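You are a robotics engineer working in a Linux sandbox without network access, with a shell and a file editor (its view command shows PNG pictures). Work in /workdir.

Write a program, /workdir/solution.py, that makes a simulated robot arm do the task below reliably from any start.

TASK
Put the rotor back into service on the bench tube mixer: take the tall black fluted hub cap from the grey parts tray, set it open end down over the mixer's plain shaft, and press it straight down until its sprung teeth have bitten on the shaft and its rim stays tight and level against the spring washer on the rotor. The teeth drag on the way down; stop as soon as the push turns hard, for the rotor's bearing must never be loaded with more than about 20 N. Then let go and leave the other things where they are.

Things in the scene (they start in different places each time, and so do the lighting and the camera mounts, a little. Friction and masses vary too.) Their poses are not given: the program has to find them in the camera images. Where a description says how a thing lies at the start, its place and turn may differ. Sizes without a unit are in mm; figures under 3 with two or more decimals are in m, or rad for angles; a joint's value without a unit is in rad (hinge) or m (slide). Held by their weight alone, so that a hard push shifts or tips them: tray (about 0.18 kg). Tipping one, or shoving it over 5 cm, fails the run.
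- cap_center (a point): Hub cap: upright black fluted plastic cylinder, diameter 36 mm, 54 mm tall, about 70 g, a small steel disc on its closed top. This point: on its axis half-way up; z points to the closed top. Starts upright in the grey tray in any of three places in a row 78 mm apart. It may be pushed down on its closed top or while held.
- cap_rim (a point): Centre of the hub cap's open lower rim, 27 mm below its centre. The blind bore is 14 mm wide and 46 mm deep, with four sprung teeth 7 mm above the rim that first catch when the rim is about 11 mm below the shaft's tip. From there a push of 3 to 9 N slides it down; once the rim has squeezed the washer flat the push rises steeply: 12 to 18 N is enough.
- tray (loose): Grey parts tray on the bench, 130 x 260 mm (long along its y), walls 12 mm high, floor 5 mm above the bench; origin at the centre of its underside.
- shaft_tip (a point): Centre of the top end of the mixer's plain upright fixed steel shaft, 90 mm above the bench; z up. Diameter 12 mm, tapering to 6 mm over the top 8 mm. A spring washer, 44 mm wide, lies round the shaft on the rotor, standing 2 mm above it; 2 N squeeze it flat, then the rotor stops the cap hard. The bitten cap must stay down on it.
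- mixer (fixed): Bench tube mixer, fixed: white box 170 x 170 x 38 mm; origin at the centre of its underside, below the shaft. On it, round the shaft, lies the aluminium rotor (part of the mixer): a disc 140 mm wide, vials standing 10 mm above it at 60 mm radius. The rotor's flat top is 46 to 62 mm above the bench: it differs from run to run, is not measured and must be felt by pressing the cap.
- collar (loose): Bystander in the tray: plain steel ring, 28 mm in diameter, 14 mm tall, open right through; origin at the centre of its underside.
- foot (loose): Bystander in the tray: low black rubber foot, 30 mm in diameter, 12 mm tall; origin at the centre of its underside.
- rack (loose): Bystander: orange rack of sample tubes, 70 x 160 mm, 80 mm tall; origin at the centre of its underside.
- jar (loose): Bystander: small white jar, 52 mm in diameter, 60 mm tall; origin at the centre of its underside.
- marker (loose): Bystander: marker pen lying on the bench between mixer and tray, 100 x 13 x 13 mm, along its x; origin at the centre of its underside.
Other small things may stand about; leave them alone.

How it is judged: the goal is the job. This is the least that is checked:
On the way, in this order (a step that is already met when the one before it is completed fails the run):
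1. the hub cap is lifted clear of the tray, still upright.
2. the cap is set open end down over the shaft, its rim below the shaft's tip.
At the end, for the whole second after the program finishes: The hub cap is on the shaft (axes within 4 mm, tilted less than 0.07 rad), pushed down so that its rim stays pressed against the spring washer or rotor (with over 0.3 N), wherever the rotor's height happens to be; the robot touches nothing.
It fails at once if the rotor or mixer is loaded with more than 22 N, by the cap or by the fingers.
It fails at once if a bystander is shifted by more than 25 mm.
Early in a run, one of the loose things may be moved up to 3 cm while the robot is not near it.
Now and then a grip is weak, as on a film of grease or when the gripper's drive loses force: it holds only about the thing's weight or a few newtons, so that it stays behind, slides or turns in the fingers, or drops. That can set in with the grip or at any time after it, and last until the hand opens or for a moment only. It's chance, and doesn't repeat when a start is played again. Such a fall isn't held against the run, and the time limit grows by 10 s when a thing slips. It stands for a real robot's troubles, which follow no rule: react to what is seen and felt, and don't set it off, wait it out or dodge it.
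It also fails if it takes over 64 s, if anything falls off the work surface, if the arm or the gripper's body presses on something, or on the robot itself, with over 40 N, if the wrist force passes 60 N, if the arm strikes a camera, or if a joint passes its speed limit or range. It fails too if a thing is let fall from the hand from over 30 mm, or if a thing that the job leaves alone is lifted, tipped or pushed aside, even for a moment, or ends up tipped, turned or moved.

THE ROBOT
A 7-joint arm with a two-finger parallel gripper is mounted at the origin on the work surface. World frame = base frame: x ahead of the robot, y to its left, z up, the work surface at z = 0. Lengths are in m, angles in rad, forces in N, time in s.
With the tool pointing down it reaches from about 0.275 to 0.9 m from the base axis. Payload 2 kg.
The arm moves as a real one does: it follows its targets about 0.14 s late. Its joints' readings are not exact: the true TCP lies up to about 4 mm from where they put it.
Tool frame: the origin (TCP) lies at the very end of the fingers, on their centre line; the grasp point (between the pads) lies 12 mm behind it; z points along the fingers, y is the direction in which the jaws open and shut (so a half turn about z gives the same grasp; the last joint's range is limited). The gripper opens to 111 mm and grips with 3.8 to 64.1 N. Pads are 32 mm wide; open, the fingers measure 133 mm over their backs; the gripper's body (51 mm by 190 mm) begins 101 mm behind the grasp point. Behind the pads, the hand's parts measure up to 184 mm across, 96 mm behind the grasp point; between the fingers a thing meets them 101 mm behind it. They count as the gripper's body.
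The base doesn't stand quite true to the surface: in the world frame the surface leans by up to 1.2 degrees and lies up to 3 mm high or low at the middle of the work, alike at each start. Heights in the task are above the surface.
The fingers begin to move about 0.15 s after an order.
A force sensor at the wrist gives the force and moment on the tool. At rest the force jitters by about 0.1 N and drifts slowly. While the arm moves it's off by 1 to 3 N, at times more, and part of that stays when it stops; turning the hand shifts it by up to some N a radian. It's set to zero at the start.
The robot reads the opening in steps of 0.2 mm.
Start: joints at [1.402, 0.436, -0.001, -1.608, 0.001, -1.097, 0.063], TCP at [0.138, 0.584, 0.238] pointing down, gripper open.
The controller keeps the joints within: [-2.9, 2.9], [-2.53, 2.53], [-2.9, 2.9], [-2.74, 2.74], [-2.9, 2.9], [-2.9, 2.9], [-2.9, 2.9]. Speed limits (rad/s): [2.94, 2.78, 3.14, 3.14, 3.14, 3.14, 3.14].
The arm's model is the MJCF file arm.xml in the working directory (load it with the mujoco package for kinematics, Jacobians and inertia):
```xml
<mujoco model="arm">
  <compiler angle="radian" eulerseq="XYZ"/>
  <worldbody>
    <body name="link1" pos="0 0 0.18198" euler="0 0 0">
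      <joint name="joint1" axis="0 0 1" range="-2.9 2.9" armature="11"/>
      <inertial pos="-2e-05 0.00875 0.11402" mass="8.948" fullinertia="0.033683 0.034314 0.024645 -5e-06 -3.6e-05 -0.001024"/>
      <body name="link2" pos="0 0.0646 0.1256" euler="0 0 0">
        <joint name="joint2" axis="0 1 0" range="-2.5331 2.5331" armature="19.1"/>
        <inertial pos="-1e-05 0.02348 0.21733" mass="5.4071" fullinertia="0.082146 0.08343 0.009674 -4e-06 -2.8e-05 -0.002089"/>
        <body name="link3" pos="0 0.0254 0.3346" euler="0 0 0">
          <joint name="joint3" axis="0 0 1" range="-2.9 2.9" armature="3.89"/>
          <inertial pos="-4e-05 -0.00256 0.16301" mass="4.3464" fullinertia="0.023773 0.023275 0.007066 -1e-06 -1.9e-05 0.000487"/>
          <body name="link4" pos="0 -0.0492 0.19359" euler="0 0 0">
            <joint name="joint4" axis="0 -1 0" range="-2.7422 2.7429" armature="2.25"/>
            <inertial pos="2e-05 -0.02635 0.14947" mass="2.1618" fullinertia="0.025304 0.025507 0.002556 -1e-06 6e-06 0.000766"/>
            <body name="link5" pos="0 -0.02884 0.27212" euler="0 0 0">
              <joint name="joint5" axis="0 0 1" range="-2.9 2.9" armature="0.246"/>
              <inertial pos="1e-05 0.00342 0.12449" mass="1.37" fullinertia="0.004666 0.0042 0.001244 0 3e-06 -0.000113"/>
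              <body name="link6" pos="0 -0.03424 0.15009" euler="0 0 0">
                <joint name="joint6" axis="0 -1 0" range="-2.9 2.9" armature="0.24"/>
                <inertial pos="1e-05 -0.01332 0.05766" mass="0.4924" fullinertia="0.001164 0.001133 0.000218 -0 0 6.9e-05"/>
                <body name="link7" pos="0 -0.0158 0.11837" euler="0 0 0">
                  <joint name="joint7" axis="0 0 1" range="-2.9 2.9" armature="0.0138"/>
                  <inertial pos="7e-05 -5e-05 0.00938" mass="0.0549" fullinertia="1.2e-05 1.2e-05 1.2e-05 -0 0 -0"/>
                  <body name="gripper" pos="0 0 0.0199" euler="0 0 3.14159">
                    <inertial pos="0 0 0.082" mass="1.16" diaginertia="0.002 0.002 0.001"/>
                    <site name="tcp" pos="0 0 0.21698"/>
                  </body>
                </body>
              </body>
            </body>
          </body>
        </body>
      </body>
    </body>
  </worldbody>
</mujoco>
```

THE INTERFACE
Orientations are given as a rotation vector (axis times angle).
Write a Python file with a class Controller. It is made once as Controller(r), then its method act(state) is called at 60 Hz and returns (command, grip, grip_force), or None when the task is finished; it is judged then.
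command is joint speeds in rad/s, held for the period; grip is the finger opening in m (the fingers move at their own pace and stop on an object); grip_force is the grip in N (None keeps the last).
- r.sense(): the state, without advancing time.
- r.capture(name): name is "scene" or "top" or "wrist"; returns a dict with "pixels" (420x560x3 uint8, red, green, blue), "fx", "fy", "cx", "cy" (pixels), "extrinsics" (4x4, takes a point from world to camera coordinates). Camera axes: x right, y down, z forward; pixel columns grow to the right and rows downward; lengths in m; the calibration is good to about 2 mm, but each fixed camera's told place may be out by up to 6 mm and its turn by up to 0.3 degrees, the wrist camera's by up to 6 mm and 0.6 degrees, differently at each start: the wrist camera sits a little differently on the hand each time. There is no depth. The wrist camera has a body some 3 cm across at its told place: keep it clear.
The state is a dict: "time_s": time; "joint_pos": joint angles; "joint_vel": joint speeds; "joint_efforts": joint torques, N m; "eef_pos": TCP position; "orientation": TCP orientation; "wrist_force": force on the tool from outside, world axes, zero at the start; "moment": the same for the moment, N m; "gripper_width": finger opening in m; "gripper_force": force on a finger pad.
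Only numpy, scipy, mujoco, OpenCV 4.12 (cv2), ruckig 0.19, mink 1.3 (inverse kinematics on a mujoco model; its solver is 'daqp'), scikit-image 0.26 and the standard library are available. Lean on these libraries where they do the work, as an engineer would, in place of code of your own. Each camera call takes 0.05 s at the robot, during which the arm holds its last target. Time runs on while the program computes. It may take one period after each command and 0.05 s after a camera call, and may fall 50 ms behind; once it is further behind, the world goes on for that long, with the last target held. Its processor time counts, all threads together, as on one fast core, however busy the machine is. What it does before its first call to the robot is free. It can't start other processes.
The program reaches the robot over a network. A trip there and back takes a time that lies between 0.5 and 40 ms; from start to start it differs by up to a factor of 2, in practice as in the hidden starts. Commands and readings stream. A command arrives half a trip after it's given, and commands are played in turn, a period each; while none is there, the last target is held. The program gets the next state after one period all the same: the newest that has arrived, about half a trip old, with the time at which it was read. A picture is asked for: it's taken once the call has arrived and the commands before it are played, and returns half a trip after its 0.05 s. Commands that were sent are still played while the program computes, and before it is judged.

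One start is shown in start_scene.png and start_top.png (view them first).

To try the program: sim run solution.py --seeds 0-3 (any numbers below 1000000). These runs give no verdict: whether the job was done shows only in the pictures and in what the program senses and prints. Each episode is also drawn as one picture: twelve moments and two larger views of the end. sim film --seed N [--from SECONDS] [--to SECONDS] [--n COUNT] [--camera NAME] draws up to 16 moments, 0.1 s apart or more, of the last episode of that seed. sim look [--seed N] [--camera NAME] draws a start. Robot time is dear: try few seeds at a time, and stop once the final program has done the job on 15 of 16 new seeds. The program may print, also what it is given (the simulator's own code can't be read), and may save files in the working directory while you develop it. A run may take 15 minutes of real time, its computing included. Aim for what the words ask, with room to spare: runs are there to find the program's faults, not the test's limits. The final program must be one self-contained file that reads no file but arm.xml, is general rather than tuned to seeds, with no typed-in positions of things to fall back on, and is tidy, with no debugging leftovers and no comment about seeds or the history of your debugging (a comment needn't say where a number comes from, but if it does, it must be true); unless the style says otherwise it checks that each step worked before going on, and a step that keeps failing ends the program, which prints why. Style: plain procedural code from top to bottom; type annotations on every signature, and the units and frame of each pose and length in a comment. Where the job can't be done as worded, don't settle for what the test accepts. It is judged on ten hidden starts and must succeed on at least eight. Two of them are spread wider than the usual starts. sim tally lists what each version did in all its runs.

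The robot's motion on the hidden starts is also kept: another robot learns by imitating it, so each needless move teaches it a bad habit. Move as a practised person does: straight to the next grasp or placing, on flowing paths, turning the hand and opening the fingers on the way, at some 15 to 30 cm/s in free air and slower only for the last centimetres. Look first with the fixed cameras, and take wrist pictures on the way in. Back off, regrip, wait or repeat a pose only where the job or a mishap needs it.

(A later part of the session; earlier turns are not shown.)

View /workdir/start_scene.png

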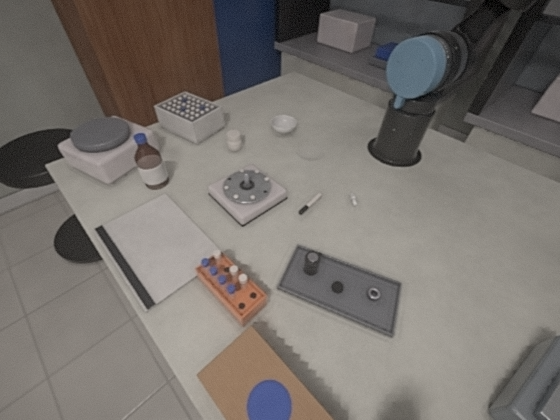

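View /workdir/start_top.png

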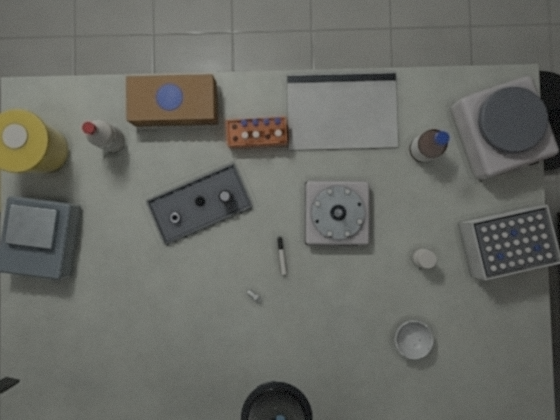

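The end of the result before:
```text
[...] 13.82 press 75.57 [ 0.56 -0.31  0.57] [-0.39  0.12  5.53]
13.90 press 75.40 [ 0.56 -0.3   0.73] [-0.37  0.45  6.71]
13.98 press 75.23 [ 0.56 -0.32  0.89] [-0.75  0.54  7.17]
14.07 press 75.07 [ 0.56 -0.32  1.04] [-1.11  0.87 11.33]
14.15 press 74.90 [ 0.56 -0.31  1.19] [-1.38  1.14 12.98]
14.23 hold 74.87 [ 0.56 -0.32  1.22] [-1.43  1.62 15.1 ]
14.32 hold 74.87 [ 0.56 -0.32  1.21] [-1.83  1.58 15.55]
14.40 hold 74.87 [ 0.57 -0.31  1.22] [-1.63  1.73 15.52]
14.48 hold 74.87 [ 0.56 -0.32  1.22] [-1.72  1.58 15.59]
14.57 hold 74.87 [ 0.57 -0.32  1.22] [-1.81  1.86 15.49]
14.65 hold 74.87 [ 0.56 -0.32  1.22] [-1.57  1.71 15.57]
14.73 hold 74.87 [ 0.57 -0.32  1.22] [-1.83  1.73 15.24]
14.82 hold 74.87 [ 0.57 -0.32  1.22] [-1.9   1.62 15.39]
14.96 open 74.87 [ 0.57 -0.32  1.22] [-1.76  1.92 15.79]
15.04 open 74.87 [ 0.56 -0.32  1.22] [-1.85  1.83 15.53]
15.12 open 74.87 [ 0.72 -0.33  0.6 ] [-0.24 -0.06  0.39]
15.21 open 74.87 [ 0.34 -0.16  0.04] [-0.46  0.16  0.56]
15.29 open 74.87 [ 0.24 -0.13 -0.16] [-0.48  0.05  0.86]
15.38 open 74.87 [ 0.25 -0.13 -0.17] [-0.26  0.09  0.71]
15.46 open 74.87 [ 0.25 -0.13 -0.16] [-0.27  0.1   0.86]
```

```bash
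cd /workdir; { sed -n '1,/return c,np.mean/p' dev/circ.py; cat <<'E'
print(np.round(segs(m)*1e3,2).tolist())
def ring(x,r,dz,a):
    Rm=Rotation.from_euler('y',x[3]).as_matrix();return x[:3]+np.c_[r*np.cos(a),r*np.sin(a),0*a+dz]@Rm.T
ims=[]
for f in sorted(glob.glob('dev/p[12]_*')):
    log,pics=pickle.load(open(f,'rb'));P={p['tag']:p for p in pics}
    for p in pics:p['g']=cv2.cvtColor(p['pixels'],cv2.COLOR_RGB2GRAY).astype(np.float32)
    v=dict(P['start']);M=v['extrinsics']=v['extrinsics']@T(v['s']['eef_pos'],v['s']['orientation']);c=np.zeros(6)
    for reach in(26,10,3):
        uv,n=pts(v,m,c);e=edges(v['g'],uv,n,reach)[0]
        c=least_squares(lambda c:np.r_[((pts(v,m,c)[0]-e)*n).sum(1)/.4,c/sig],c,loss='soft_l1',f_scale=2,x_scale=.001).x
    F=T(c[:3],c[3:]);print(f)
    for t in 'closed lifted m over pressed open'.split():
        if t not in P:continue
        v=dict(P[t]);v['extrinsics']=F@M;X=np.arange(-.02,.02,.001);im=plan(v,-.027,X,X)
        pk=peak(np.minimum(rm(im,.001,0,.005),rm(im,.001,.007,.011))-rm(im,.001,.0135,.017),X,X)
        x=np.r_[pk[:2],-.027,0];a=np.linspace(0,2*np.pi,60,endpoint=False)
        for reach in(5,2):
            uv=project(v,ring(x,.0117,0,a));n=project(v,ring(x,.011,0,a))-uv;n/=np.linalg.norm(n,axis=1)[:,None];e,_=edges(v['g'],uv,n,reach)
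            x=least_squares(lambda x:((project(v,ring(x,.0117,0,a))-e)*n).sum(1),x,loss='cauchy',f_scale=1,x_scale=[.001]*3+[.05]).x
        ths=np.arange(-.22,.6,.005);a=np.linspace(-.9,.9,25);sc=[]
        for th in ths:
            y=np.r_[x[:3],th];s=lambda r:map_coordinates(v['g'],project(v,ring(y,r,.0545,a)).T[::-1],order=1)
            sc.append(np.median(s(.0185)-s(.0172)))
        sc=np.array(sc);k=sc.argmax()
        print(f'{t:8}',x[:3]*1e3,'ellipse %.3f rim %.3f score %.0f second %.0f'%(x[3],ths[k],sc[k],sc[abs(ths-ths[k])>.04].max()))
    if 'end' in P:ims.append(np.hstack([P[t]['pixels'][100:380,130:450,::-1] for t in('m','over','pressed','open','end')]))
cv2.imwrite('dev/z.png',np.vstack(ims))
import fx
for f in sorted(glob.glob('dev/s0_*')):
    v=pickle.load(open(f,'rb'))['top'];S=.005;X=np.arange(.2,.9,S);Y=np.arange(-.65,.65,S);im=plan(v,.01,X,Y);g=np.arange(-32,33)*S;A,B=np.meshgrid(g,g,indexing='ij');ss=[]
    for a in np.radians(np.arange(-90,90,7.5)):
        d=np.maximum(abs(A*np.cos(a)+B*np.sin(a))-.065,abs(-A*np.sin(a)+B*np.cos(a))-.13);k=np.where(d<0,-1.,1.)*(abs(d)<.012); k[k>0]/=(k>0).sum();k[k<0]/=(k<0).sum();ss.append(cv2.filter2D(im,-1,k.astype(np.float32)))
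    print(peak(np.max(ss,0),X,Y))
E
} > dev/tilt.py; python dev/tilt.py
```

View /workdir/dev/z.png

```text
[[[12.0, -55.5, -0.77], [-12.0, -55.5, -0.77]], [[-15.82, -55.5, -4.0], [-15.82, -55.5, -30.0]], [[14.65, -65.66, -60.0], [14.3, -64.62, -3.0]], [[14.3, -63.5, -0.34], [14.3, -60.0, -0.34]], [[-12.0, 56.24, -0.77], [12.0, 56.24, -0.77]], [[-15.82, 56.36, -30.0], [-15.82, 56.36, -4.0]], [[14.3, 64.62, -3.0], [14.65, 65.66, -60.0]], [[14.3, 60.0, -0.34], [14.3, 63.5, -0.34]], [[25.5, -25.0, -122.37], [25.5, 18.0, -122.37]]]
dev/p1_452_122.pkl
closed   [ -5.84  -0.25 -24.42] ellipse -0.002 rim -0.010 score 19 second 6
lifted   [ -5.88  -0.22 -24.41] ellipse 0.002 rim -0.010 score 38 second 3
m        [ 29.51 -15.68 -61.41] ellipse 0.429 rim 0.375 score 2 second 2
dev/p1_552_117.pkl
closed   [ -4.31  -0.26 -23.8 ] ellipse 0.008 rim -0.015 score 27 second 9
lifted   [ -4.35  -0.24 -23.55] ellipse -0.009 rim -0.010 score 36 second 3
m        [-14.24  18.71 -36.7 ] ellipse 0.353 rim -0.080 score 7 second 6
dev/p1_587_102.pkl
closed   [ -7.36   0.07 -18.81] ellipse -0.043 rim 0.005 score 16 second 3
lifted   [ -7.43   0.08 -18.69] ellipse -0.043 rim 0.000 score 41 second 3
m        [ -6.77  -0.09 -20.13] ellipse -0.025 rim -0.010 score 38 second 8
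dev/p1_587_352.pkl
closed   [  6.53   0.06 -18.04] ellipse -0.013 rim 0.010 score 9 second 9
lifted   [  6.52   0.07 -18.04] ellipse -0.015 rim 0.000 score 32 second 10
m        [  6.06  -0.05 -16.92] ellipse -0.050 rim 0.010 score 30 second 15
dev/p2_452_182.pkl
closed   [ -0.44  -0.17 -32.58] ellipse -0.004 rim 0.000 score 17 second 5
lifted   [ -0.56  -0.13 -32.39] ellipse -0.002 rim -0.005 score 10 second 4
m        [ -1.46  -0.02 -30.22] ellipse -0.017 rim 0.005 score 37 second 3
over     [ -1.49  -0.05 -30.19] ellipse -0.017 rim 0.255 score 60 second 4
pressed  [ -1.42  -0.03 -30.23] ellipse -0.019 rim 0.000 score 23 second 5
open     [ -1.23  -0.24 -32.59] ellipse -0.008 rim 0.000 score 27 second 6
dev/p2_522_222.pkl
closed   [ -1.25  -0.27 -28.57] ellipse -0.035 rim 0.005 score 23 second 7
lifted   [ -1.15  -0.27 -28.85] ellipse -0.025 rim 0.005 score 21 second 7
m        [-13.43  18.14 -42.61] ellipse 0.111 rim 0.165 score 7 second 4
over     [ -0.91  -0.31 -29.76] ellipse -0.010 rim 0.210 score 63 second 16
pressed  [ -0.97  -0.3  -29.53] ellipse -0.019 rim -0.220 score 16 second 11
open     [ -0.5   -0.52 -31.76] ellipse -0.007 rim 0.070 score 42 second 13
dev/p2_532_307.pkl
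closed   [  0.33  -0.14 -31.36] ellipse 0.008 rim -0.220 score 13 second 10
lifted   [  0.33  -0.16 -31.41] ellipse 0.010 rim -0.015 score 14 second 13
m        [ -0.47  -0.07 -29.36] ellipse -0.000 rim -0.220 score 26 second 15
over     [ -0.91   0.17 -28.48] ellipse 0.000 rim 0.200 score 54 second 26
pressed  [ -0.88   0.16 -28.39] ellipse -0.002 rim -0.220 score 26 second 8
open     [  0.03  -0.57 -31.68] ellipse 0.011 rim 0.070 score 38 second 25
dev/p2_582_39.pkl
closed   [ -1.21  -0.19 -28.59] ellipse -0.017 rim 0.005 score 10 second 7
lifted   [ -1.16  -0.2  -28.7 ] ellipse -0.015 rim 0.005 score 31 second 12
m        [ -0.56  -0.26 -30.09] ellipse -0.008 rim -0.215 score 35 second 27
over     [ -0.55  -0.3  -30.17] ellipse -0.005 rim 0.205 score 45 second 35
pressed  [ -0.4   -0.34 -30.58] ellipse -0.001 rim -0.215 score 26 second 23
open     [ -0.35  -0.31 -31.83] ellipse -0.006 rim 0.065 score 43 second 23
[0.57 0.3  0.45 0.27]
[0.62 0.18 0.37 0.22]
[0.47 0.14 0.47 0.32]
[0.55 0.12 0.47 0.27]
[0.55 0.11 0.32 0.27]
[0.54 0.32 0.49 0.24]
[0.44 0.2  0.36 0.21]
[0.42 0.28 0.26 0.24]
[0.59 0.2  0.39 0.19]
[0.53 0.24 0.44 0.31]
[0.49 0.1  0.31 0.19]
[0.56 0.27 0.55 0.29]
```

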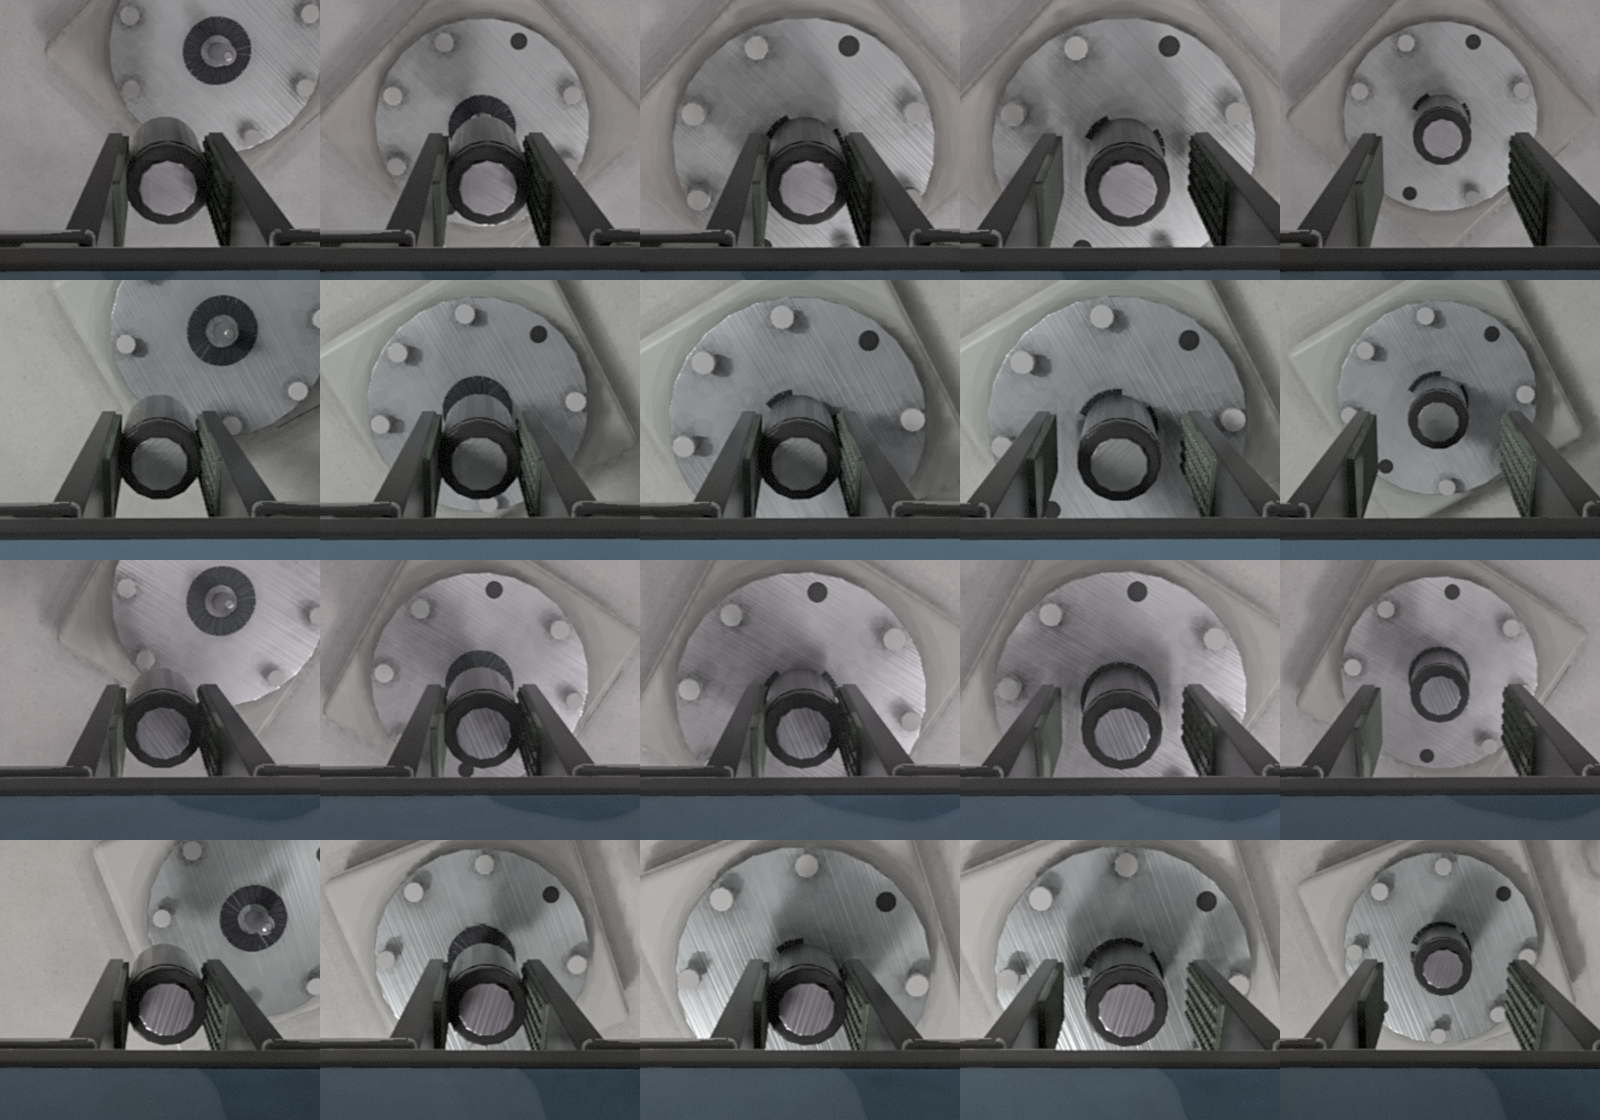

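```bash
cd /workdir; cat > solution.py <<'E'
"""Take the hub cap from the tray and press it home on the tube mixer's shaft.

Units are m, rad, s and N. Frames: "world" is the robot's base frame; "tool" has its
origin at the TCP, z along the fingers, y along the jaws' travel and x toward the wrist
camera. A "pose" is (x, y, z, yaw, pitch) of the TCP in the world [m, rad]: yaw is the
heading of tool x, and pitch leans the hand from upright toward that heading.
The cap is located by the steel disc on its top, the shaft by the washer round it.
Functions that take time are generators, yielding one command per control period.
"""
from dataclasses import dataclass, field
from typing import Any, Callable, Generator

import cv2
import mink
import mujoco
import numpy as np
import ruckig
from scipy.ndimage import gaussian_filter1d, map_coordinates
from scipy.optimize import least_squares
from scipy.spatial.transform import Rotation

Array = np.ndarray
Command = tuple[Array, float, float]  # joint speeds [rad/s], opening [m], grip [N]

DT = 1 / 60  # s
TRIES = 4
UP = np.array([0.0, 0.0, 1.0])  # world

# The parts [m]; heights (_Z) are world z.
CAP_HEIGHT = 0.054
CAP_RADIUS = 0.018
DISC_RADIUS = 0.0117
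WASHER_RADIUS = 0.022
WASHER_TRAVEL = 0.002
WASHER_Z = 0.056  # middle of its range
TRAY_FLOOR_Z = 0.005
SHAFT_TIP_Z = 0.090

# Round edges: (radius [m], weight); the weight is positive if the outside is lighter.
DISC_EDGES = ((DISC_RADIUS, -0.65), (CAP_RADIUS - 0.0005, 0.35))
WASHER_EDGES = ((WASHER_RADIUS, 1.0),)

# Grasp and paths.
GRIP_DEPTH = 0.034  # m, of the TCP below the cap's top
OPEN_WIDTH = 0.070  # m
EMPTY_WIDTH = 0.028  # m; jaws that shut further than this hold no cap
GRIP_FORCE = 40.0  # N
CARRY_Z = 0.148  # m, world, of the TCP: even a cap that has slid down clears the shaft
ENTRY_Z = SHAFT_TIP_Z + 0.013  # m, world, of the rim when the push begins
AIR_SPEED = 0.28  # m/s
NEAR_SPEED = 0.12  # m/s
TURN_SPEED = 1.4  # rad/s
BUMP_FORCE = 12.0  # N

# The push.
SLIDE_SPEED = 0.012  # m/s
CREEP_SPEED = 0.0025  # m/s
HARD_FORCE = 12.5  # N; the arm's lag and the cap's weight add some 3 N to it
BLOCKED_FORCE = 5.0  # N, before the teeth can have caught

# Edges of the open hand that the wrist camera sees against the bench, each from
# one end to the other with the bench on its left in the picture [m, tool].
HAND_OUTLINE = 1e-3 * np.array([
    [[14.65, -65.66, -60.0], [14.3, -64.62, -3.0]],
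    [[14.3, -63.5, -0.34], [14.3, -60.0, -0.34]],
    [[12.0, -55.5, -0.77], [-12.0, -55.5, -0.77]],
    [[-15.82, -55.5, -4.0], [-15.82, -55.5, -30.0]],
    [[25.5, -25.0, -122.37], [25.5, 18.0, -122.37]],
    [[-15.82, 56.36, -30.0], [-15.82, 56.36, -4.0]],
    [[-12.0, 56.24, -0.77], [12.0, 56.24, -0.77]],
    [[14.3, 60.0, -0.34], [14.3, 63.5, -0.34]],
    [[14.3, 64.62, -3.0], [14.65, 65.66, -60.0]],
])


class JobFailed(Exception):
    """A step cannot be done; the message says why."""


@dataclass
class View:
    """A grey picture with its camera model."""
    grey: Array
    focal: Array  # px
    centre: Array  # px
    camera_from_world: Array  # 4x4 [m]
    world_from_tool: Array | None = None  # 4x4 [m], for wrist pictures


@dataclass
class Hold:
    """How the cap sits in the hand."""
    disc: Array  # m, tool
    tilt: float = 0.0  # rad, about tool y


@dataclass
class Arm:
    """The robot, its latest readings and the state of its motion generator."""
    robot: Any
    joints: mink.Configuration
    tasks: list[mink.Task]
    planner: ruckig.Ruckig
    path: ruckig.InputParameter  # in poses [m, rad, world]
    state: dict[str, Any]
    opening: float  # m, as ordered
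    forces: list[Array] = field(default_factory=list)  # N, world, one per period
    told_mount: Array | None = None  # 4x4 [m], wrist camera from tool
    true_mount: Array | None = None  # the same, calibrated


# ---------------------------------------------------------------- geometry

def rigid(shift: Array, rotvec: Array) -> Array:
    """4x4 transform from a shift [m] and a rotation vector [rad]."""
    matrix = np.eye(4)
    matrix[:3, :3] = cv2.Rodrigues(np.asarray(rotvec, float))[0]
    matrix[:3, 3] = shift
    return matrix


def transform(matrix: Array, points: Array) -> Array:
    """Points [m] taken into another frame by a 4x4 transform."""
    return points @ matrix[:3, :3].T + matrix[:3, 3]


def tool_axes(yaw: float, pitch: float) -> Array:
    """The tool's axes in the world, as columns, for a pose's angles [rad]."""
    return Rotation.from_euler("ZYX", [yaw, pitch, np.pi]).as_matrix()


def make_pose(tcp: Array, yaw: float, pitch: float = 0.0) -> Array:
    """Pose from the TCP [m, world] and its angles [rad]."""
    return np.array([*tcp, yaw, pitch])


def at_height(place: Array, z: float) -> Array:
    """Copy of a point or pose with its height set to z [m, world]."""
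    return np.array([*place[:2], z, *place[3:]])


def circle(radius: float, span: float = np.pi) -> Array:
    """Points [m] round the origin in the xy plane, up to span [rad] either side of x."""
    angles = np.linspace(-span, span, 60, endpoint=False)
    return radius * np.column_stack([np.cos(angles), np.sin(angles), np.zeros(60)])


def rim_in_tool(hold: Hold) -> Array:
    """Centre of the held cap's rim [m, tool]."""
    return hold.disc + CAP_HEIGHT * np.array([np.sin(hold.tilt), 0.0, np.cos(hold.tilt)])


# ---------------------------------------------------------------- picture tools

def take_picture(arm: Arm, camera: str) -> View:
    """Picture with the camera at its told place."""
    shot = arm.robot.capture(camera)
    grey = cv2.cvtColor(shot["pixels"], cv2.COLOR_RGB2GRAY).astype(np.float32)
    return View(grey, np.array([shot["fx"], shot["fy"]]), np.array([shot["cx"], shot["cy"]]),
                np.array(shot["extrinsics"]))


def take_wrist_picture(arm: Arm) -> View:
    """Wrist picture with the camera at its calibrated place."""
    view = take_picture(arm, "wrist")
    view.world_from_tool = np.linalg.inv(view.camera_from_world) @ arm.told_mount
    view.camera_from_world = arm.true_mount @ np.linalg.inv(view.world_from_tool)
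    return view


def in_frame(view: View, world_from_frame: Array) -> View:
    """The same picture, with another frame [4x4, m] standing in for the world."""
    return View(view.grey, view.focal, view.centre, view.camera_from_world @ world_from_frame)


def project(view: View, points: Array) -> Array:
    """Pixels (column, row) of points [m, world]."""
    seen = transform(view.camera_from_world, points)  # m, camera
    return seen[..., :2] / seen[..., 2:] * view.focal + view.centre


def sample(view: View, pixels: Array) -> Array:
    """Grey values at pixels (column, row)."""
    return map_coordinates(view.grey, [pixels[..., 1], pixels[..., 0]], order=1, mode="nearest")


def level_grid(middle: Array, half_x: float, half_y: float, step: float) -> Array:
    """Level grid of points round a middle; all in m, world."""
    x, y = np.meshgrid(np.arange(-half_x, half_x, step), np.arange(-half_y, half_y, step),
                       indexing="ij")
    return middle + np.stack([x, y, np.zeros_like(x)], axis=-1)


def plan_view(view: View, grid: Array) -> Array:
    """Log brightness of the picture at the points of a grid [m, world]."""
    pixels = project(view, grid).astype(np.float32)
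    grey = cv2.remap(view.grey, pixels, None, cv2.INTER_LINEAR, borderMode=cv2.BORDER_REPLICATE)
    return np.log(grey + 8)


def best_point(score: Array, grid: Array) -> tuple[float, Array]:
    """The highest score and its grid point [m, world]."""
    index = np.unravel_index(score.argmax(), score.shape)
    return float(score[index]), grid[index].copy()


def kernel_axes(radius: float, step: float) -> tuple[Array, Array]:
    """x and y offsets [m] of the cells of a filter that covers a radius [m]."""
    count = int(radius / step) + 1
    offsets = np.arange(-count, count + 1, dtype=np.float32) * step
    return tuple(np.meshgrid(offsets, offsets, indexing="ij"))


def ring_mean(plan: Array, step: float, inner: float, outer: float) -> Array:
    """Mean of a plan view between two radii [m] round each cell of size step [m]."""
    distance = np.hypot(*kernel_axes(outer, step))
    ring = ((distance >= inner) & (distance < outer)).astype(np.float32)
    return cv2.filter2D(plan, -1, ring / ring.sum())


def edge_score(plan: Array, step: float, edges: tuple[tuple[float, float], ...]) -> Array:
    """How well (up to 1) the slopes round each cell of size step [m] match round edges."""
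    plan = cv2.GaussianBlur(plan, (0, 0), 0.7)
    slope_x, slope_y = np.gradient(plan)
    size = np.hypot(slope_x, slope_y) + 0.015
    x, y = kernel_axes(max(radius for radius, _ in edges), step)
    distance = np.hypot(x, y) + 1e-9
    kernel = np.zeros_like(distance)
    for radius, weight in edges:
        ring = np.maximum(0, 1 - abs(distance - radius) / step)
        kernel += weight * ring / ring.sum() / distance
    return (cv2.filter2D(slope_x / size, -1, kernel * x, borderType=cv2.BORDER_CONSTANT)
            + cv2.filter2D(slope_y / size, -1, kernel * y, borderType=cv2.BORDER_CONSTANT))


def find_edges(view: View, pixels: Array, normals: Array, reach: float) -> Array:
    """Pixels of the steepest brightening along each normal, within reach [px]."""
    offsets = np.arange(-reach - 2, reach + 2.25, 0.5)
    lines = pixels[:, None] + offsets[:, None] * normals[:, None]
    slope = gaussian_filter1d(sample(view, lines), 1.5, axis=1, order=1)
    peak = slope[:, 4:-4].argmax(axis=1) + 4
    before, top, after = (slope[np.arange(len(peak)), peak + k] for k in (-1, 0, 1))
    fraction = np.clip(0.5 * (before - after) / np.minimum(before - 2 * top + after, -1e-6), -1, 1)
    return pixels + (offsets[peak] + 0.5 * fraction)[:, None] * normals


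def fit_outline(view: View, place: Callable[[Array], Array], points: Array, ahead: Array,
                spread: Array, reaches: tuple[float, ...]) -> tuple[Array, float]:
    """Fit a body's outline to the picture; returns its parameters and the share that fits.

    place gives the body's 4x4 frame in the world from parameters that are zero give or
    take spread. points [m, body] lie on the outline and ahead a little further along it,
    with the lighter side on the left in the picture. reaches [px] narrow the search.
    """
    values = np.zeros(len(spread))
    for reach in reaches:
        pixels = project(view, transform(place(values), points))
        along = project(view, transform(place(values), ahead)) - pixels
        normals = along[:, ::-1] * [1, -1] / np.linalg.norm(along, axis=1, keepdims=True)
        found = find_edges(view, pixels, normals, reach)

        def misfit(trial: Array) -> Array:
            gaps = (project(view, transform(place(trial), points)) - found) * normals
            return np.concatenate([gaps.sum(axis=1), 0.4 * trial / spread])

        fit = least_squares(misfit, values, x_scale=spread, loss="cauchy",
                            f_scale=max(0.5, reach / 4), ftol=1e-3, max_nfev=12)
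        values = fit.x
    return values, float(np.mean(abs(fit.fun[:len(points)]) < 1))


def find_circle(view: View, guess: Array, edges: tuple[tuple[float, float], ...],
                aside: float, above: float, lean: float = 1e-4) -> tuple[Array, float] | None:
    """Centre [m, world] and lean about y [rad] of a round, about level part, if seen.

    It is sought up to aside and above [m] either way from the guess [m, world].
    """
    radius, weight = edges[0]
    step = 0.00125  # m
    grid = level_grid(guess, aside + WASHER_RADIUS, aside + WASHER_RADIUS, step)
    levels = [grid + dz * UP for dz in np.linspace(-above, above, int(above / 0.006) + 2)]
    score, centre = max((best_point(edge_score(plan_view(view, level), step, edges), level)
                         for level in levels), key=lambda pair: pair[0])
    if score < 0.4:
        return None
    from_above = np.sign(np.linalg.inv(view.camera_from_world)[2, 3] - centre[2])
    points = circle(radius)
    ahead = transform(rigid(np.zeros(3), -0.01 * from_above * np.sign(weight) * UP), points)
    values, share = fit_outline(view, lambda v: rigid(centre + v[:3], np.array([0, v[3], 0])),
                                points, ahead, np.array([0.02, 0.02, 0.05, lean]), (5, 2))
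    centre = centre + values[:3]
    if share < 0.75 or abs(centre[2] - guess[2]) > above + 0.01:
        return None
    return centre, float(values[3])


# ---------------------------------------------------------------- finding things

def calibrate_wrist_camera(arm: Arm) -> None:
    """Find the wrist camera's true place on the hand from the open hand's outline."""
    world_from_tool = rigid(arm.state["eef_pos"], arm.state["orientation"])
    view = in_frame(take_picture(arm, "wrist"), world_from_tool)
    arm.told_mount = view.camera_from_world
    view.camera_from_world = np.eye(4)
    ends = transform(arm.told_mount, HAND_OUTLINE)  # m, told camera frame
    lines = np.linspace(ends[:, 0], ends[:, 1], 13)
    error, share = fit_outline(view, lambda v: rigid(v[:3], v[3:]), lines[:-1].reshape(-1, 3),
                               lines[1:].reshape(-1, 3), np.repeat([0.003, 0.005], 3),
                               (32, 10, 3))
    if share < 0.6:
        raise JobFailed("the wrist camera does not show the fingers clearly")
    arm.true_mount = rigid(error[:3], error[3:]) @ arm.told_mount


def bench_grid(z: float, step: float) -> Array:
    """Grid [m, world] over the arm's reach ahead of it, at height z [m]."""
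    return level_grid(np.array([0.55, 0.0, z]), 0.32, 0.6, step)


def spot_washer(top: View) -> Array:
    """Rough washer centre [m, world]: a dark ring on the even, light rotor."""
    step = 0.003  # m
    grid = bench_grid(WASHER_Z, step)
    plan = plan_view(top, grid)
    rotor = ring_mean(plan, step, 0.027, 0.05)
    uneven = np.sqrt(np.maximum(ring_mean(plan ** 2, step, 0.027, 0.05) - rotor ** 2, 0))
    score, washer = best_point(rotor - ring_mean(plan, step, 0.011, 0.02) - 2 * uneven
                               + edge_score(plan, step, WASHER_EDGES), grid)
    if score < 0.8:
        raise JobFailed("the mixer's washer is not in the top picture")
    return washer


def spot_cap(top: View, scene: View, washer: Array) -> Array | None:
    """Rough disc centre [m, world] of a cap standing away from the washer [m, world].

    Both fixed cameras must show a light disc in a dark ring, the slanting one also
    a tall dark body under it.
    """
    step = 0.003  # m
    grid = bench_grid(TRAY_FLOOR_Z + CAP_HEIGHT, step)
    discs = []
    for view in (top, scene):
        plan = plan_view(view, grid)
        disc = np.minimum(ring_mean(plan, step, 0, 0.004), ring_mean(plan, step, 0.005, 0.01))
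        contrast = disc - ring_mean(plan, step, 0.0145, 0.0185)
        discs.append(np.minimum(contrast, 0.3) + edge_score(plan, step, ((DISC_RADIUS, -0.5),)))
    body = np.maximum(*(ring_mean(plan_view(scene, grid - drop * UP), step, 0, 0.01)
                        for drop in (0.035, 0.05)))
    ground = ring_mean(plan_view(scene, grid - 0.05 * UP), step, 0.028, 0.04)
    slanting = discs[1] + np.minimum(ground - body, 0.5)
    score = discs[0] + cv2.dilate(slanting, np.ones((9, 9), np.uint8))
    score[np.linalg.norm(grid[..., :2] - washer[:2], axis=-1) < 0.03] = 0
    score, disc = best_point(score, grid)
    return disc if score > 1.2 else None


def see_cap(view: View, guess: Array, aside: float, above: float) -> Array | None:
    """Disc centre [m, world] of an upright cap within aside and above [m] of a guess."""
    found = find_circle(view, guess, DISC_EDGES, aside, above)
    return None if found is None else found[0]


def see_hold(view: View) -> Hold | None:
    """How the cap sits between the fingers, if it does."""
    view = in_frame(view, view.world_from_tool)
    found = find_circle(view, np.array([0, 0, -0.024]), DISC_EDGES, 0.012, 0.022, lean=0.5)
    if found is None or abs(found[0][1]) > 0.004:
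        return None
    disc, lean = found
    # The disc's shape gives the tilt roughly; the near edge of the rim sharpens it.
    tilts = lean + np.arange(-0.06, 0.06, 0.005)  # rad
    arcs = np.array([circle(CAP_RADIUS + gap, 0.9) for gap in (0.0005, -0.0008)])
    arcs[..., 2] = CAP_HEIGHT  # m, from the disc along the cap's axis
    outside, inside = sample(view, project(view, np.stack(
        [transform(rigid(disc, np.array([0, tilt, 0])), arcs) for tilt in tilts], axis=1)))
    contrast = np.median(outside - inside, axis=1)
    tilt = tilts[contrast.argmax()] if contrast.max() > 12 else lean
    return Hold(disc, float(tilt))


def has_shifted(before: Hold, now: Hold) -> bool:
    """Whether the cap has moved in the fingers by more than the pictures' scatter."""
    shift = abs(now.disc - before.disc)  # m, tool
    return bool(shift[0] > 0.002 or shift[2] > 0.005 or abs(now.tilt - before.tilt) > 0.08)


# ---------------------------------------------------------------- moving

def make_arm(robot: Any) -> Arm:
    """Set up inverse kinematics and the path generator at the robot's present pose."""
    model = mujoco.MjModel.from_xml_path("arm.xml")
    elbow_up = mink.PostureTask(model, cost=np.array([0, 0, 0.01, 0, 0, 0, 0]), gain=0.1)
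    elbow_up.set_target(np.zeros(7))
    tasks = [mink.FrameTask("tcp", "site", 1.0, 1.0), elbow_up]
    state = robot.sense()
    upright = Rotation.from_rotvec(state["orientation"]) * Rotation.from_euler("x", np.pi)
    path = ruckig.InputParameter(5)
    path.current_position = make_pose(state["eef_pos"], *upright.as_euler("ZYX")[:2])
    path.max_velocity = [AIR_SPEED] * 3 + [TURN_SPEED] * 2
    path.max_acceleration = [0.8] * 3 + [4.0] * 2  # m/s^2, rad/s^2
    path.max_jerk = [8.0] * 3 + [30.0] * 2  # m/s^3, rad/s^3
    path.synchronization = ruckig.Synchronization.Phase
    return Arm(robot, mink.Configuration(model, np.array(state["joint_pos"])), tasks,
               ruckig.Ruckig(5, DT), path, state, state["gripper_width"],
               [np.array(state["wrist_force"])])


def ordered_pose(arm: Arm) -> Array:
    """The pose last sent to the arm [m, rad, world]."""
    return np.array(arm.path.current_position)


def mean_force(arm: Arm, periods: int) -> Array:
    """Wrist force [N, world] averaged over the last periods."""
    return np.mean(arm.forces[-periods:], axis=0)


def hand_is_empty(arm: Arm) -> bool:
    """Whether the jaws have shut further than the cap would let them."""
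    return arm.state["gripper_width"] < EMPTY_WIDTH


def advance(arm: Arm) -> Generator[Command, dict, bool]:
    """Follow the path for one period; returns whether its target is reached."""
    step = ruckig.OutputParameter(5)
    result = arm.planner.update(arm.path, step)
    step.pass_to_input(arm.path)
    pose = ordered_pose(arm)
    arm.tasks[0].set_target(mink.SE3.from_rotation_and_translation(
        mink.SO3.from_matrix(tool_axes(*pose[3:])), pose[:3]))
    speeds = mink.solve_ik(arm.joints, arm.tasks, DT, "daqp", damping=1e-6)  # rad/s
    speeds /= max(1.0, abs(speeds).max() / 2.2)
    arm.joints.integrate_inplace(speeds, DT)
    arm.state = yield speeds, arm.opening, GRIP_FORCE
    arm.forces.append(np.array(arm.state["wrist_force"]))
    return result == ruckig.Result.Finished


def glide(arm: Arm, velocity: Array) -> Generator[Command, dict, bool]:
    """Steer the TCP toward a velocity [m/s, world] for one period; True once it has it."""
    arm.path.control_interface = ruckig.ControlInterface.Velocity
    arm.path.target_velocity = [*velocity, 0.0, 0.0]
    return (yield from advance(arm))


def halt(arm: Arm, seconds: float = 0.0) -> Generator[Command, dict, None]:
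    """Brake, and stay until seconds have passed."""
    until = arm.state["time_s"] + seconds
    while not (yield from glide(arm, np.zeros(3))) or arm.state["time_s"] < until:
        pass


def move(arm: Arm, pose: Array, speed: float = AIR_SPEED, blend: float = 0.0,
         stop: Callable[[Arm], bool] | None = None) -> Generator[Command, dict, bool]:
    """Move to a pose [m, rad, world] at speed [m/s]; False if stop cut the move short.

    Returns blend [m] before the end, still moving, for the next move to flow on.
    """
    way = pose[:3] - ordered_pose(arm)[:3]  # m, world
    share = (abs(way).max() + 1e-6) / (np.linalg.norm(way) + 1e-6)
    arm.path.control_interface = ruckig.ControlInterface.Position
    arm.path.target_position = pose
    arm.path.target_velocity = np.zeros(5)
    arm.path.max_velocity = [speed * share] * 3 + [TURN_SPEED] * 2
    while not (yield from advance(arm)):
        if stop is not None and stop(arm):
            yield from halt(arm)
            return False
        if np.linalg.norm((pose - ordered_pose(arm)) * [1, 1, 1, 0.1, 0.1]) < blend:
            break
    return True


def lower(arm: Arm, pose: Array, speed: float = NEAR_SPEED) -> Generator[Command, dict, bool]:
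    """Move down to a pose [m, rad, world]; False if the hand meets something first."""
    rest = mean_force(arm, 15)[2]  # N
    return (yield from move(arm, pose, speed,
                            stop=lambda a: mean_force(a, 2)[2] - rest > BUMP_FORCE))


def rise(arm: Arm, z: float, blend: float = 0.0) -> Generator[Command, dict, None]:
    """Take the TCP straight up to at least z [m, world]."""
    if ordered_pose(arm)[2] < z:
        yield from move(arm, at_height(ordered_pose(arm), z), blend=blend)


def close_hand(arm: Arm) -> Generator[Command, dict, bool]:
    """Shut the jaws; returns whether they stopped on something as wide as the cap."""
    arm.opening = 0.0
    until = arm.state["time_s"] + 1.0
    widest = 2 * CAP_RADIUS + 0.003  # m
    while arm.state["gripper_width"] > widest and arm.state["time_s"] < until:
        yield from halt(arm)
    yield from halt(arm, 0.1)
    return EMPTY_WIDTH < arm.state["gripper_width"] < widest


def open_hand(arm: Arm) -> Generator[Command, dict, None]:
    """Open the jaws until they are clear of the cap."""
    arm.opening = OPEN_WIDTH
    until = arm.state["time_s"] + 3.0
    while arm.state["gripper_width"] < OPEN_WIDTH - 0.012:
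        if arm.state["time_s"] > until:
            raise JobFailed("the gripper does not open")
        yield from halt(arm)


def push_down(arm: Arm, washer: Array, rim_drop: float,
              hold: Hold | None) -> Generator[Command, dict, str]:
    """Push the cap down the shaft, giving way sideways, until the push turns hard.

    washer is in m, world; rim_drop [m] is the rim's depth under the TCP; hold is None
    when the fingertips push on the cap's top. Returns "hard", "blocked" (on the shaft's
    tip) or "slipped" (the cap has not come down with the hand).
    """
    rest = mean_force(arm, 12)  # N, world
    checked = hold is None
    while True:
        rim_z = arm.state["eef_pos"][2] - rim_drop  # m, world
        if rim_z > SHAFT_TIP_Z + 0.007:
            rest = np.median(arm.forces[-15:], axis=0)
        force = mean_force(arm, 2) - rest  # N, world
        if hold is not None and rim_z > SHAFT_TIP_Z - 0.005 and force[2] > BLOCKED_FORCE:
            outcome = "blocked"
            break
        if force[2] > HARD_FORCE:
            outcome = "hard"
            break
        if rim_z < washer[2] - 0.009 or (hold is not None and hand_is_empty(arm)):
            outcome = "slipped"
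            break
        if not checked and rim_z < SHAFT_TIP_Z - 0.019:
            checked = True
            seen = see_hold(take_wrist_picture(arm))
            if seen is not None and seen.disc[2] < hold.disc[2] - 0.005:
                outcome = "slipped"
                break
            if seen is not None:
                rim_drop += seen.disc[2] - hold.disc[2]
        ease = min((rim_z - washer[2] - 0.0005) / 0.004, (10.0 - force[2]) / 6.0)
        speed = np.interp(ease, [0, 1], [CREEP_SPEED, SLIDE_SPEED])  # m/s
        aside = force[:2] - np.clip(force[:2], -1.5, 1.5)  # N, world
        yield from glide(arm, np.array([*np.clip(0.0008 * aside, -0.006, 0.006), -speed]))
    yield from halt(arm)
    return outcome


# ---------------------------------------------------------------- the job's steps

def pick_up(arm: Arm, guess: Array, yaw: float) -> Generator[Command, dict, Hold | None]:
    """Grasp the upright cap whose disc is near guess [m, world], and lift it."""
    arm.opening = OPEN_WIDTH
    above = make_pose(guess + 0.05 * UP, yaw)
    yield from move(arm, above, blend=0.035)
    disc = see_cap(take_wrist_picture(arm), guess, 0.045, 0.005)  # m, world
    if disc is None:
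        yield from move(arm, make_pose(above[:3] + tool_axes(yaw, 0) @ [-0.05, 0, -0.03], yaw))
        disc = see_cap(take_wrist_picture(arm), guess, 0.06, 0.012)
    if disc is None:
        print("No upright cap at the expected place.")
        return None
    grasp = make_pose(disc - GRIP_DEPTH * UP, yaw)
    yield from move(arm, make_pose(disc + 0.02 * UP, yaw), blend=0.015)
    if not (yield from lower(arm, grasp)) or not (yield from close_hand(arm)):
        print("The fingers did not close on the cap.")
        return None

    yield from move(arm, at_height(grasp, max(CARRY_Z, grasp[2] + 0.08)), 0.22, blend=0.05)
    hold = see_hold(take_wrist_picture(arm))
    as_grasped = Hold(np.array([0.0, 0.0, -GRIP_DEPTH]))
    if hold is not None and not has_shifted(as_grasped, hold):
        return hold
    print("The cap slipped as it was lifted.")
    yield from halt(arm, 0.3)
    if not hand_is_empty(arm):
        yield from set_down(arm, disc - CAP_HEIGHT * UP)
    return None


def pose_for_rim(rim: Array, hold: Hold, yaw: float) -> Array:
    """Pose [m, rad, world] that holds the cap upright with its rim at rim [m, world]."""
    return make_pose(rim - tool_axes(yaw, hold.tilt) @ rim_in_tool(hold), yaw, hold.tilt)


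def set_down(arm: Arm, spot: Array) -> Generator[Command, dict, None]:
    """Lower a cap that hangs badly in the fingers until it stands on spot [m, world]."""
    hold = see_hold(take_wrist_picture(arm)) or Hold(np.array([0.0, 0.0, -0.01]))
    yield from lower(arm, pose_for_rim(spot + 0.002 * UP, hold, ordered_pose(arm)[3]))


def carry_to_shaft(arm: Arm, guess: Array,
                   yaw: float) -> Generator[Command, dict, tuple[Array, Hold] | None]:
    """Bring the held cap over the shaft, whose washer is near guess [m, world].

    Returns the washer's centre [m, world] and the hold, or None if the cap is lost.
    """
    over = make_pose(at_height(guess, CARRY_Z), yaw)
    short = make_pose(over[:3] - 0.05 * tool_axes(yaw, 0)[:, 0], yaw)
    for _ in range(TRIES):
        if np.linalg.norm(ordered_pose(arm)[:2] - guess[:2]) > 0.1:
            yield from move(arm, over, blend=0.03, stop=hand_is_empty)
        else:
            yield from move(arm, short, stop=hand_is_empty)
        if hand_is_empty(arm):
            return None
        view = take_wrist_picture(arm)
        found = find_circle(view, at_height(guess, WASHER_Z), WASHER_EDGES, 0.025, 0.008)
        hold = see_hold(view)
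        if found is None or hold is None:
            continue
        if abs(hold.tilt) < 0.035:
            hold.tilt = 0.0
        entry = pose_for_rim(at_height(found[0], ENTRY_Z), hold, yaw)
        if not (yield from move(arm, entry, stop=hand_is_empty)):
            return None
        return found[0], hold
    raise JobFailed("the wrist camera does not show both the washer and the held cap")


def fit_on_shaft(arm: Arm, washer: Array,
                 yaw: float) -> Generator[Command, dict, tuple[Array, bool]]:
    """Carry the cap to the shaft and push it down while holding it.

    Returns the washer's centre [m, world] as last seen and whether the push turned hard.
    """
    for _ in range(TRIES):
        arrival = yield from carry_to_shaft(arm, washer, yaw)
        if arrival is None:
            print("The cap fell from the fingers.")
            return washer, False
        washer, hold = arrival
        rim_drop = -(tool_axes(yaw, hold.tilt) @ rim_in_tool(hold))[2]  # m
        outcome = yield from push_down(arm, washer, rim_drop, hold)
        rim_z = arm.state["eef_pos"][2] - rim_drop  # m, world
        if outcome == "slipped":
            print("The cap slipped during the push.")
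            return washer, False
        if outcome == "hard" and rim_z < SHAFT_TIP_Z - 0.011:
            return washer, True
        print("The cap caught on the shaft's tip.")
        yield from rise(arm, CARRY_Z, blend=0.01)
    raise JobFailed("the cap does not go over the shaft")


def see_cap_on_shaft(arm: Arm, washer: Array) -> Array | None:
    """Disc centre [m, world] of the cap if it is on the shaft at washer [m, world]."""
    middle = at_height(washer, (washer[2] + SHAFT_TIP_Z) / 2 + CAP_HEIGHT)
    disc = see_cap(take_wrist_picture(arm), middle, 0.012, 0.024)
    if disc is None or np.linalg.norm(disc[:2] - washer[:2]) > 0.018:
        return None
    return disc


def is_seated(disc: Array, washer: Array) -> bool:
    """Whether the cap's disc is where it should be over the flat washer [both m, world]."""
    gap = disc - washer - (CAP_HEIGHT - WASHER_TRAVEL) * UP  # m, world
    return bool(np.linalg.norm(gap[:2]) < 0.005 and gap[2] < 0.005)


def push_on_top(arm: Arm, disc: Array, washer: Array) -> Generator[Command, dict, bool]:
    """Push a cap on the shaft home with shut fingertips; disc and washer in m, world."""
    start = make_pose(at_height((disc + washer) / 2, max(disc[2] + 0.01, ENTRY_Z + CAP_HEIGHT)),
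                      ordered_pose(arm)[3])
    yield from rise(arm, start[2])
    arm.opening = 0.0
    yield from move(arm, start)
    yield from halt(arm, 0.4)
    outcome = yield from push_down(arm, washer, CAP_HEIGHT, None)
    yield from halt(arm, 0.15)
    yield from rise(arm, ordered_pose(arm)[2] + 0.02)
    return outcome == "hard"


def find_cap_again(arm: Arm, washer: Array, clear_pose: Array) -> Generator[Command, dict, Array]:
    """Disc centre [m, world] of a cap that was lost; washer in m, world.

    At clear_pose [m, rad, world] the arm is out of the fixed cameras' way.
    """
    below = at_height(ordered_pose(arm)[:3], TRAY_FLOOR_Z + CAP_HEIGHT)
    disc = see_cap(take_wrist_picture(arm), below, 0.045, 0.005)
    if disc is not None:
        return disc
    yield from rise(arm, clear_pose[2], blend=0.05)
    yield from move(arm, clear_pose)
    disc = spot_cap(take_picture(arm, "top"), take_picture(arm, "scene"), washer)
    if disc is None:
        raise JobFailed("the cap is lost")
    return disc


def do_job(arm: Arm) -> Generator[Command, dict, None]:
    """The whole job, from the first look to letting go."""
    clear_pose = ordered_pose(arm)  # m, rad, world
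    top = take_picture(arm, "top")
    washer = spot_washer(top)  # m, world
    disc = spot_cap(top, take_picture(arm, "scene"), washer)  # m, world
    if disc is None:
        raise JobFailed("the hub cap is not in the fixed cameras' pictures")
    calibrate_wrist_camera(arm)
    # Turned so, the wrist camera sees the shaft past the held cap on the way in.
    yaw = float(np.arctan2(washer[1] - disc[1], washer[0] - disc[0])) + 0.7  # rad, world

    on_shaft = False
    for _ in range(TRIES + 1):
        hard = False
        if on_shaft:
            hard = yield from push_on_top(arm, disc, washer)
        elif (yield from pick_up(arm, disc, yaw)) is not None:
            washer, hard = yield from fit_on_shaft(arm, washer, yaw)
        yield from open_hand(arm)

        disc = see_cap_on_shaft(arm, washer) if hard else None
        if disc is None or not is_seated(disc, washer):
            yield from rise(arm, ENTRY_Z + CAP_HEIGHT)
            yield from halt(arm, 0.15)
            disc = see_cap_on_shaft(arm, washer)
        on_shaft = disc is not None
        if hard and on_shaft and is_seated(disc, washer):
            yield from rise(arm, disc[2] + 0.03)
            print("The cap is pressed home.")
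            return
        if not on_shaft:
            disc = yield from find_cap_again(arm, washer, clear_pose)
    raise JobFailed("the cap is still not seated after several tries")


class Controller:
    """Plays the job, one command per call."""

    def __init__(self, r: Any) -> None:
        cv2.setNumThreads(1)
        self.job = do_job(make_arm(r))
        self.started = False

    def act(self, state: dict[str, Any]) -> Command | None:
        try:
            command = self.job.send(state if self.started else None)
        except StopIteration:
            return None
        except JobFailed as reason:
            print(f"Giving up: {reason}.")
            return None
        self.started = True
        return command
E
cat > dev/off.py <<'E'
import sys,glob,pickle,time;sys.path.insert(0,'.')
import solution as S,numpy as np,cv2
from types import SimpleNamespace as N
cv2.setNumThreads(1);np.set_printoptions(precision=3,suppress=True,linewidth=170)
bp=S.best_point;rec=[]
def bp2(s,g):
    b,p=bp(s,g);m=np.linalg.norm(g-p,axis=-1)>.03;b2,p2=bp(np.where(m,s,-9),g);rec.append((round(b,2),round(b2,2),p2[:2]));return b,p
S.best_point=bp2
def arm(P,st): return N(robot=N(capture=lambda n:P[n]),state=st)
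if __name__=='__main__':
  for f in sorted(glob.glob('dev/s0_*')):
    d=pickle.load(open(f,'rb'));a=arm(d,d['state']);rec.clear();t=S.take_picture(a,'top');w=S.spot_washer(t);c=S.spot_cap(t,S.take_picture(a,'scene'),w);t0=time.time();S.calibrate_wrist_camera(a)
    print(w,c,rec,(a.true_mount@np.linalg.inv(a.told_mount))[:3,3]*1e3,round(time.time()-t0,3))
  for f in sorted(glob.glob('dev/p[12]_*')):
    P={p['tag']:p for p in pickle.load(open(f,'rb'))[1]};P['wrist']=P['start'];a=arm(P,P['start']['s']);S.calibrate_wrist_camera(a);t=S.take_picture(a,'top');w=S.spot_washer(t);c=S.spot_cap(t,S.take_picture(a,'scene'),w)
    for k in 'in in50 lifted m over'.split():
        if k not in P:continue
        P['wrist']=P[k];v=S.take_wrist_picture(a);rec.clear();t0=time.time()
        o=S.see_cap(v,c,.1,.005) if k[0]=='i' else S.see_hold(v);r=max(x[:2] for x in rec)
        print(k,o,r,S.find_circle(v,w,S.WASHER_EDGES,.025,.008) if k=='m' else '',round(time.time()-t0,3))
E
python dev/off.py
```

```text
[ 0.572 -0.153  0.056] [0.587 0.354 0.059] [(1.7, 0.86, array([0.476, 0.003])), (2.02, 1.41, array([0.566, 0.549]))] [-4.277  1.75  -1.257] 0.025
[ 0.482 -0.261  0.056] [0.59  0.108 0.059] [(1.88, 0.82, array([0.626, 0.234])), (1.98, 1.28, array([0.779, 0.006]))] [ 2.14   2.964 -1.702] 0.011
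[ 0.533 -0.288  0.056] [0.455 0.126 0.059] [(1.78, 0.89, array([0.485, 0.195])), (2.0, 1.44, array([0.785, 0.036]))] [-0.25   3.522  0.897] 0.01
[ 0.485 -0.249  0.056] [0.584 0.042 0.059] [(1.89, 0.87, array([0.548, 0.108])), (2.02, 1.58, array([0.77 , 0.042]))] [ 1.438 -4.694 -0.001] 0.011
[ 0.545 -0.255  0.056] [0.557 0.12  0.059] [(1.83, 0.9, array([0.536, 0.096])), (2.01, 1.59, array([0.752, 0.045]))] [ 0.227 -0.264 -3.446] 0.01
[ 0.56  -0.21   0.056] [0.536 0.312 0.059] [(1.88, 1.02, array([0.698, 0.444])), (2.03, 1.27, array([0.776, 0.036]))] [-0.772 -2.761  3.062] 0.01
[ 0.512 -0.318  0.056] [0.455 0.183 0.059] [(1.58, 0.92, array([0.677, 0.399])), (2.03, 1.32, array([0.479, 0.201]))] [ 1.429  0.501 -5.043] 0.011
[ 0.512 -0.339  0.056] [0.416 0.354 0.059] [(1.96, 1.1, array([0.425, 0.324])), (2.01, 1.42, array([0.389, 0.369]))] [ 1.131  0.995 -2.502] 0.011
[ 0.587 -0.207  0.056] [0.551 0.24  0.059] [(1.97, 0.91, array([ 0.41 , -0.345])), (2.03, 1.26, array([ 0.77 , -0.006]))] [-2.837  1.037 -1.935] 0.009
[ 0.557 -0.207  0.056] [0.527 0.225 0.059] [(1.83, 0.79, array([0.746, 0.432])), (2.01, 1.44, array([0.773, 0.057]))] [-3.141 -0.579 -2.275] 0.01
[ 0.515 -0.3    0.056] [0.47  0.039 0.059] [(1.76, 0.82, array([0.755, 0.408])), (1.83, 1.37, array([0.575, 0.54 ]))] [-4.432  2.156  2.674] 0.014
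[ 0.479 -0.147  0.056] [0.584 0.321 0.059] [(1.72, 0.95, array([ 0.494, -0.432])), (2.04, 1.27, array([ 0.554, -0.099]))] [-0.011  3.362  2.152] 0.01
in50 [0.446 0.123 0.061] (0.91, 0.81)  0.022
lifted Hold(disc=array([-0.006, -0.   , -0.024]), tilt=-0.0063979561310208155) (0.87, 0.24)  0.017
m Hold(disc=array([-0.005, -0.   , -0.025]), tilt=-0.01669416193026168) (0.91, 0.25) (array([ 0.525, -0.286,  0.053]), 4.935263914977695e-07) 0.024
in50 [0.553 0.124 0.055] (0.9, 0.66)  0.024
lifted Hold(disc=array([-0.004, -0.   , -0.023]), tilt=-0.00724253932937868) (0.9, 0.23)  0.015
m Hold(disc=array([-0.005, -0.   , -0.022]), tilt=-0.010839502199160932) (0.9, 0.25) (array([ 0.541, -0.249,  0.049]), 1.3410840793484593e-07) 0.024
in50 [0.582 0.104 0.056] (0.9, 0.82)  0.022
lifted None (0.69, 0.32)  0.015
m Hold(disc=array([-0.007, -0.   , -0.02 ]), tilt=-0.0024755704364911) (0.78, 0.29) (array([ 0.475, -0.261,  0.059]), 2.659825525657864e-07) 0.025
in50 [0.591 0.346 0.054] (0.89, 0.81)  0.018
lifted Hold(disc=array([ 0.006,  0.   , -0.018]), tilt=8.33770137450094e-05) (0.81, 0.31)  0.014
m Hold(disc=array([ 0.006, -0.   , -0.017]), tilt=0.004957873015839359) (0.78, 0.28) (array([ 0.574, -0.161,  0.053]), -1.060587975408453e-07) 0.025
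in [0.456 0.186 0.059] (0.92, 0.65)  0.023
lifted Hold(disc=array([-0.001, -0.   , -0.032]), tilt=-0.0037772193852731763) (0.84, 0.23)  0.015
m Hold(disc=array([-0.002, -0.   , -0.03 ]), tilt=0.003592320673778151) (0.86, 0.28) (array([ 0.51 , -0.313,  0.048]), 1.7763064531946218e-07) 0.027
over Hold(disc=array([-0.001, -0.   , -0.03 ]), tilt=-0.012031917475477043) (0.83, 0.23)  0.014
in [0.526 0.226 0.056] (0.87, 0.64)  0.022
lifted Hold(disc=array([-0.001, -0.   , -0.029]), tilt=0.006833455445054228) (0.84, 0.24)  0.017
m Hold(disc=array([-0.001, -0.   , -0.03 ]), tilt=0.0033840335068955818) (0.87, 0.25) (array([ 0.553, -0.202,  0.06 ]), 2.2572008031315069e-07) 0.028
over Hold(disc=array([-0.001, -0.   , -0.03 ]), tilt=-0.009716345623833427) (0.86, 0.28)  0.016
in [0.535 0.311 0.056] (0.91, 0.81)  0.024
lifted Hold(disc=array([ 0.   , -0.   , -0.031]), tilt=-0.01105833264154429) (0.83, 0.19)  0.018
m Hold(disc=array([-0.   , -0.   , -0.029]), tilt=-0.0048068064690375) (0.89, 0.22) (array([ 0.562, -0.211,  0.06 ]), -1.9327818536313213e-07) 0.03
over Hold(disc=array([-0.001,  0.   , -0.028]), tilt=0.002708464336757929) (0.86, 0.23)  0.014
in [0.582 0.042 0.057] (0.92, 0.37)  0.024
lifted Hold(disc=array([-0.001, -0.   , -0.028]), tilt=0.007861138644848862) (0.73, 0.24)  0.015
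m Hold(disc=array([-0.001, -0.   , -0.03 ]), tilt=-0.0013178169770015988) (0.85, 0.27) (array([ 0.483, -0.25 ,  0.055]), 1.4398047158502055e-06) 0.027
over Hold(disc=array([-0.001, -0.   , -0.03 ]), tilt=-0.006438586041810317) (0.85, 0.27)  0.014
```

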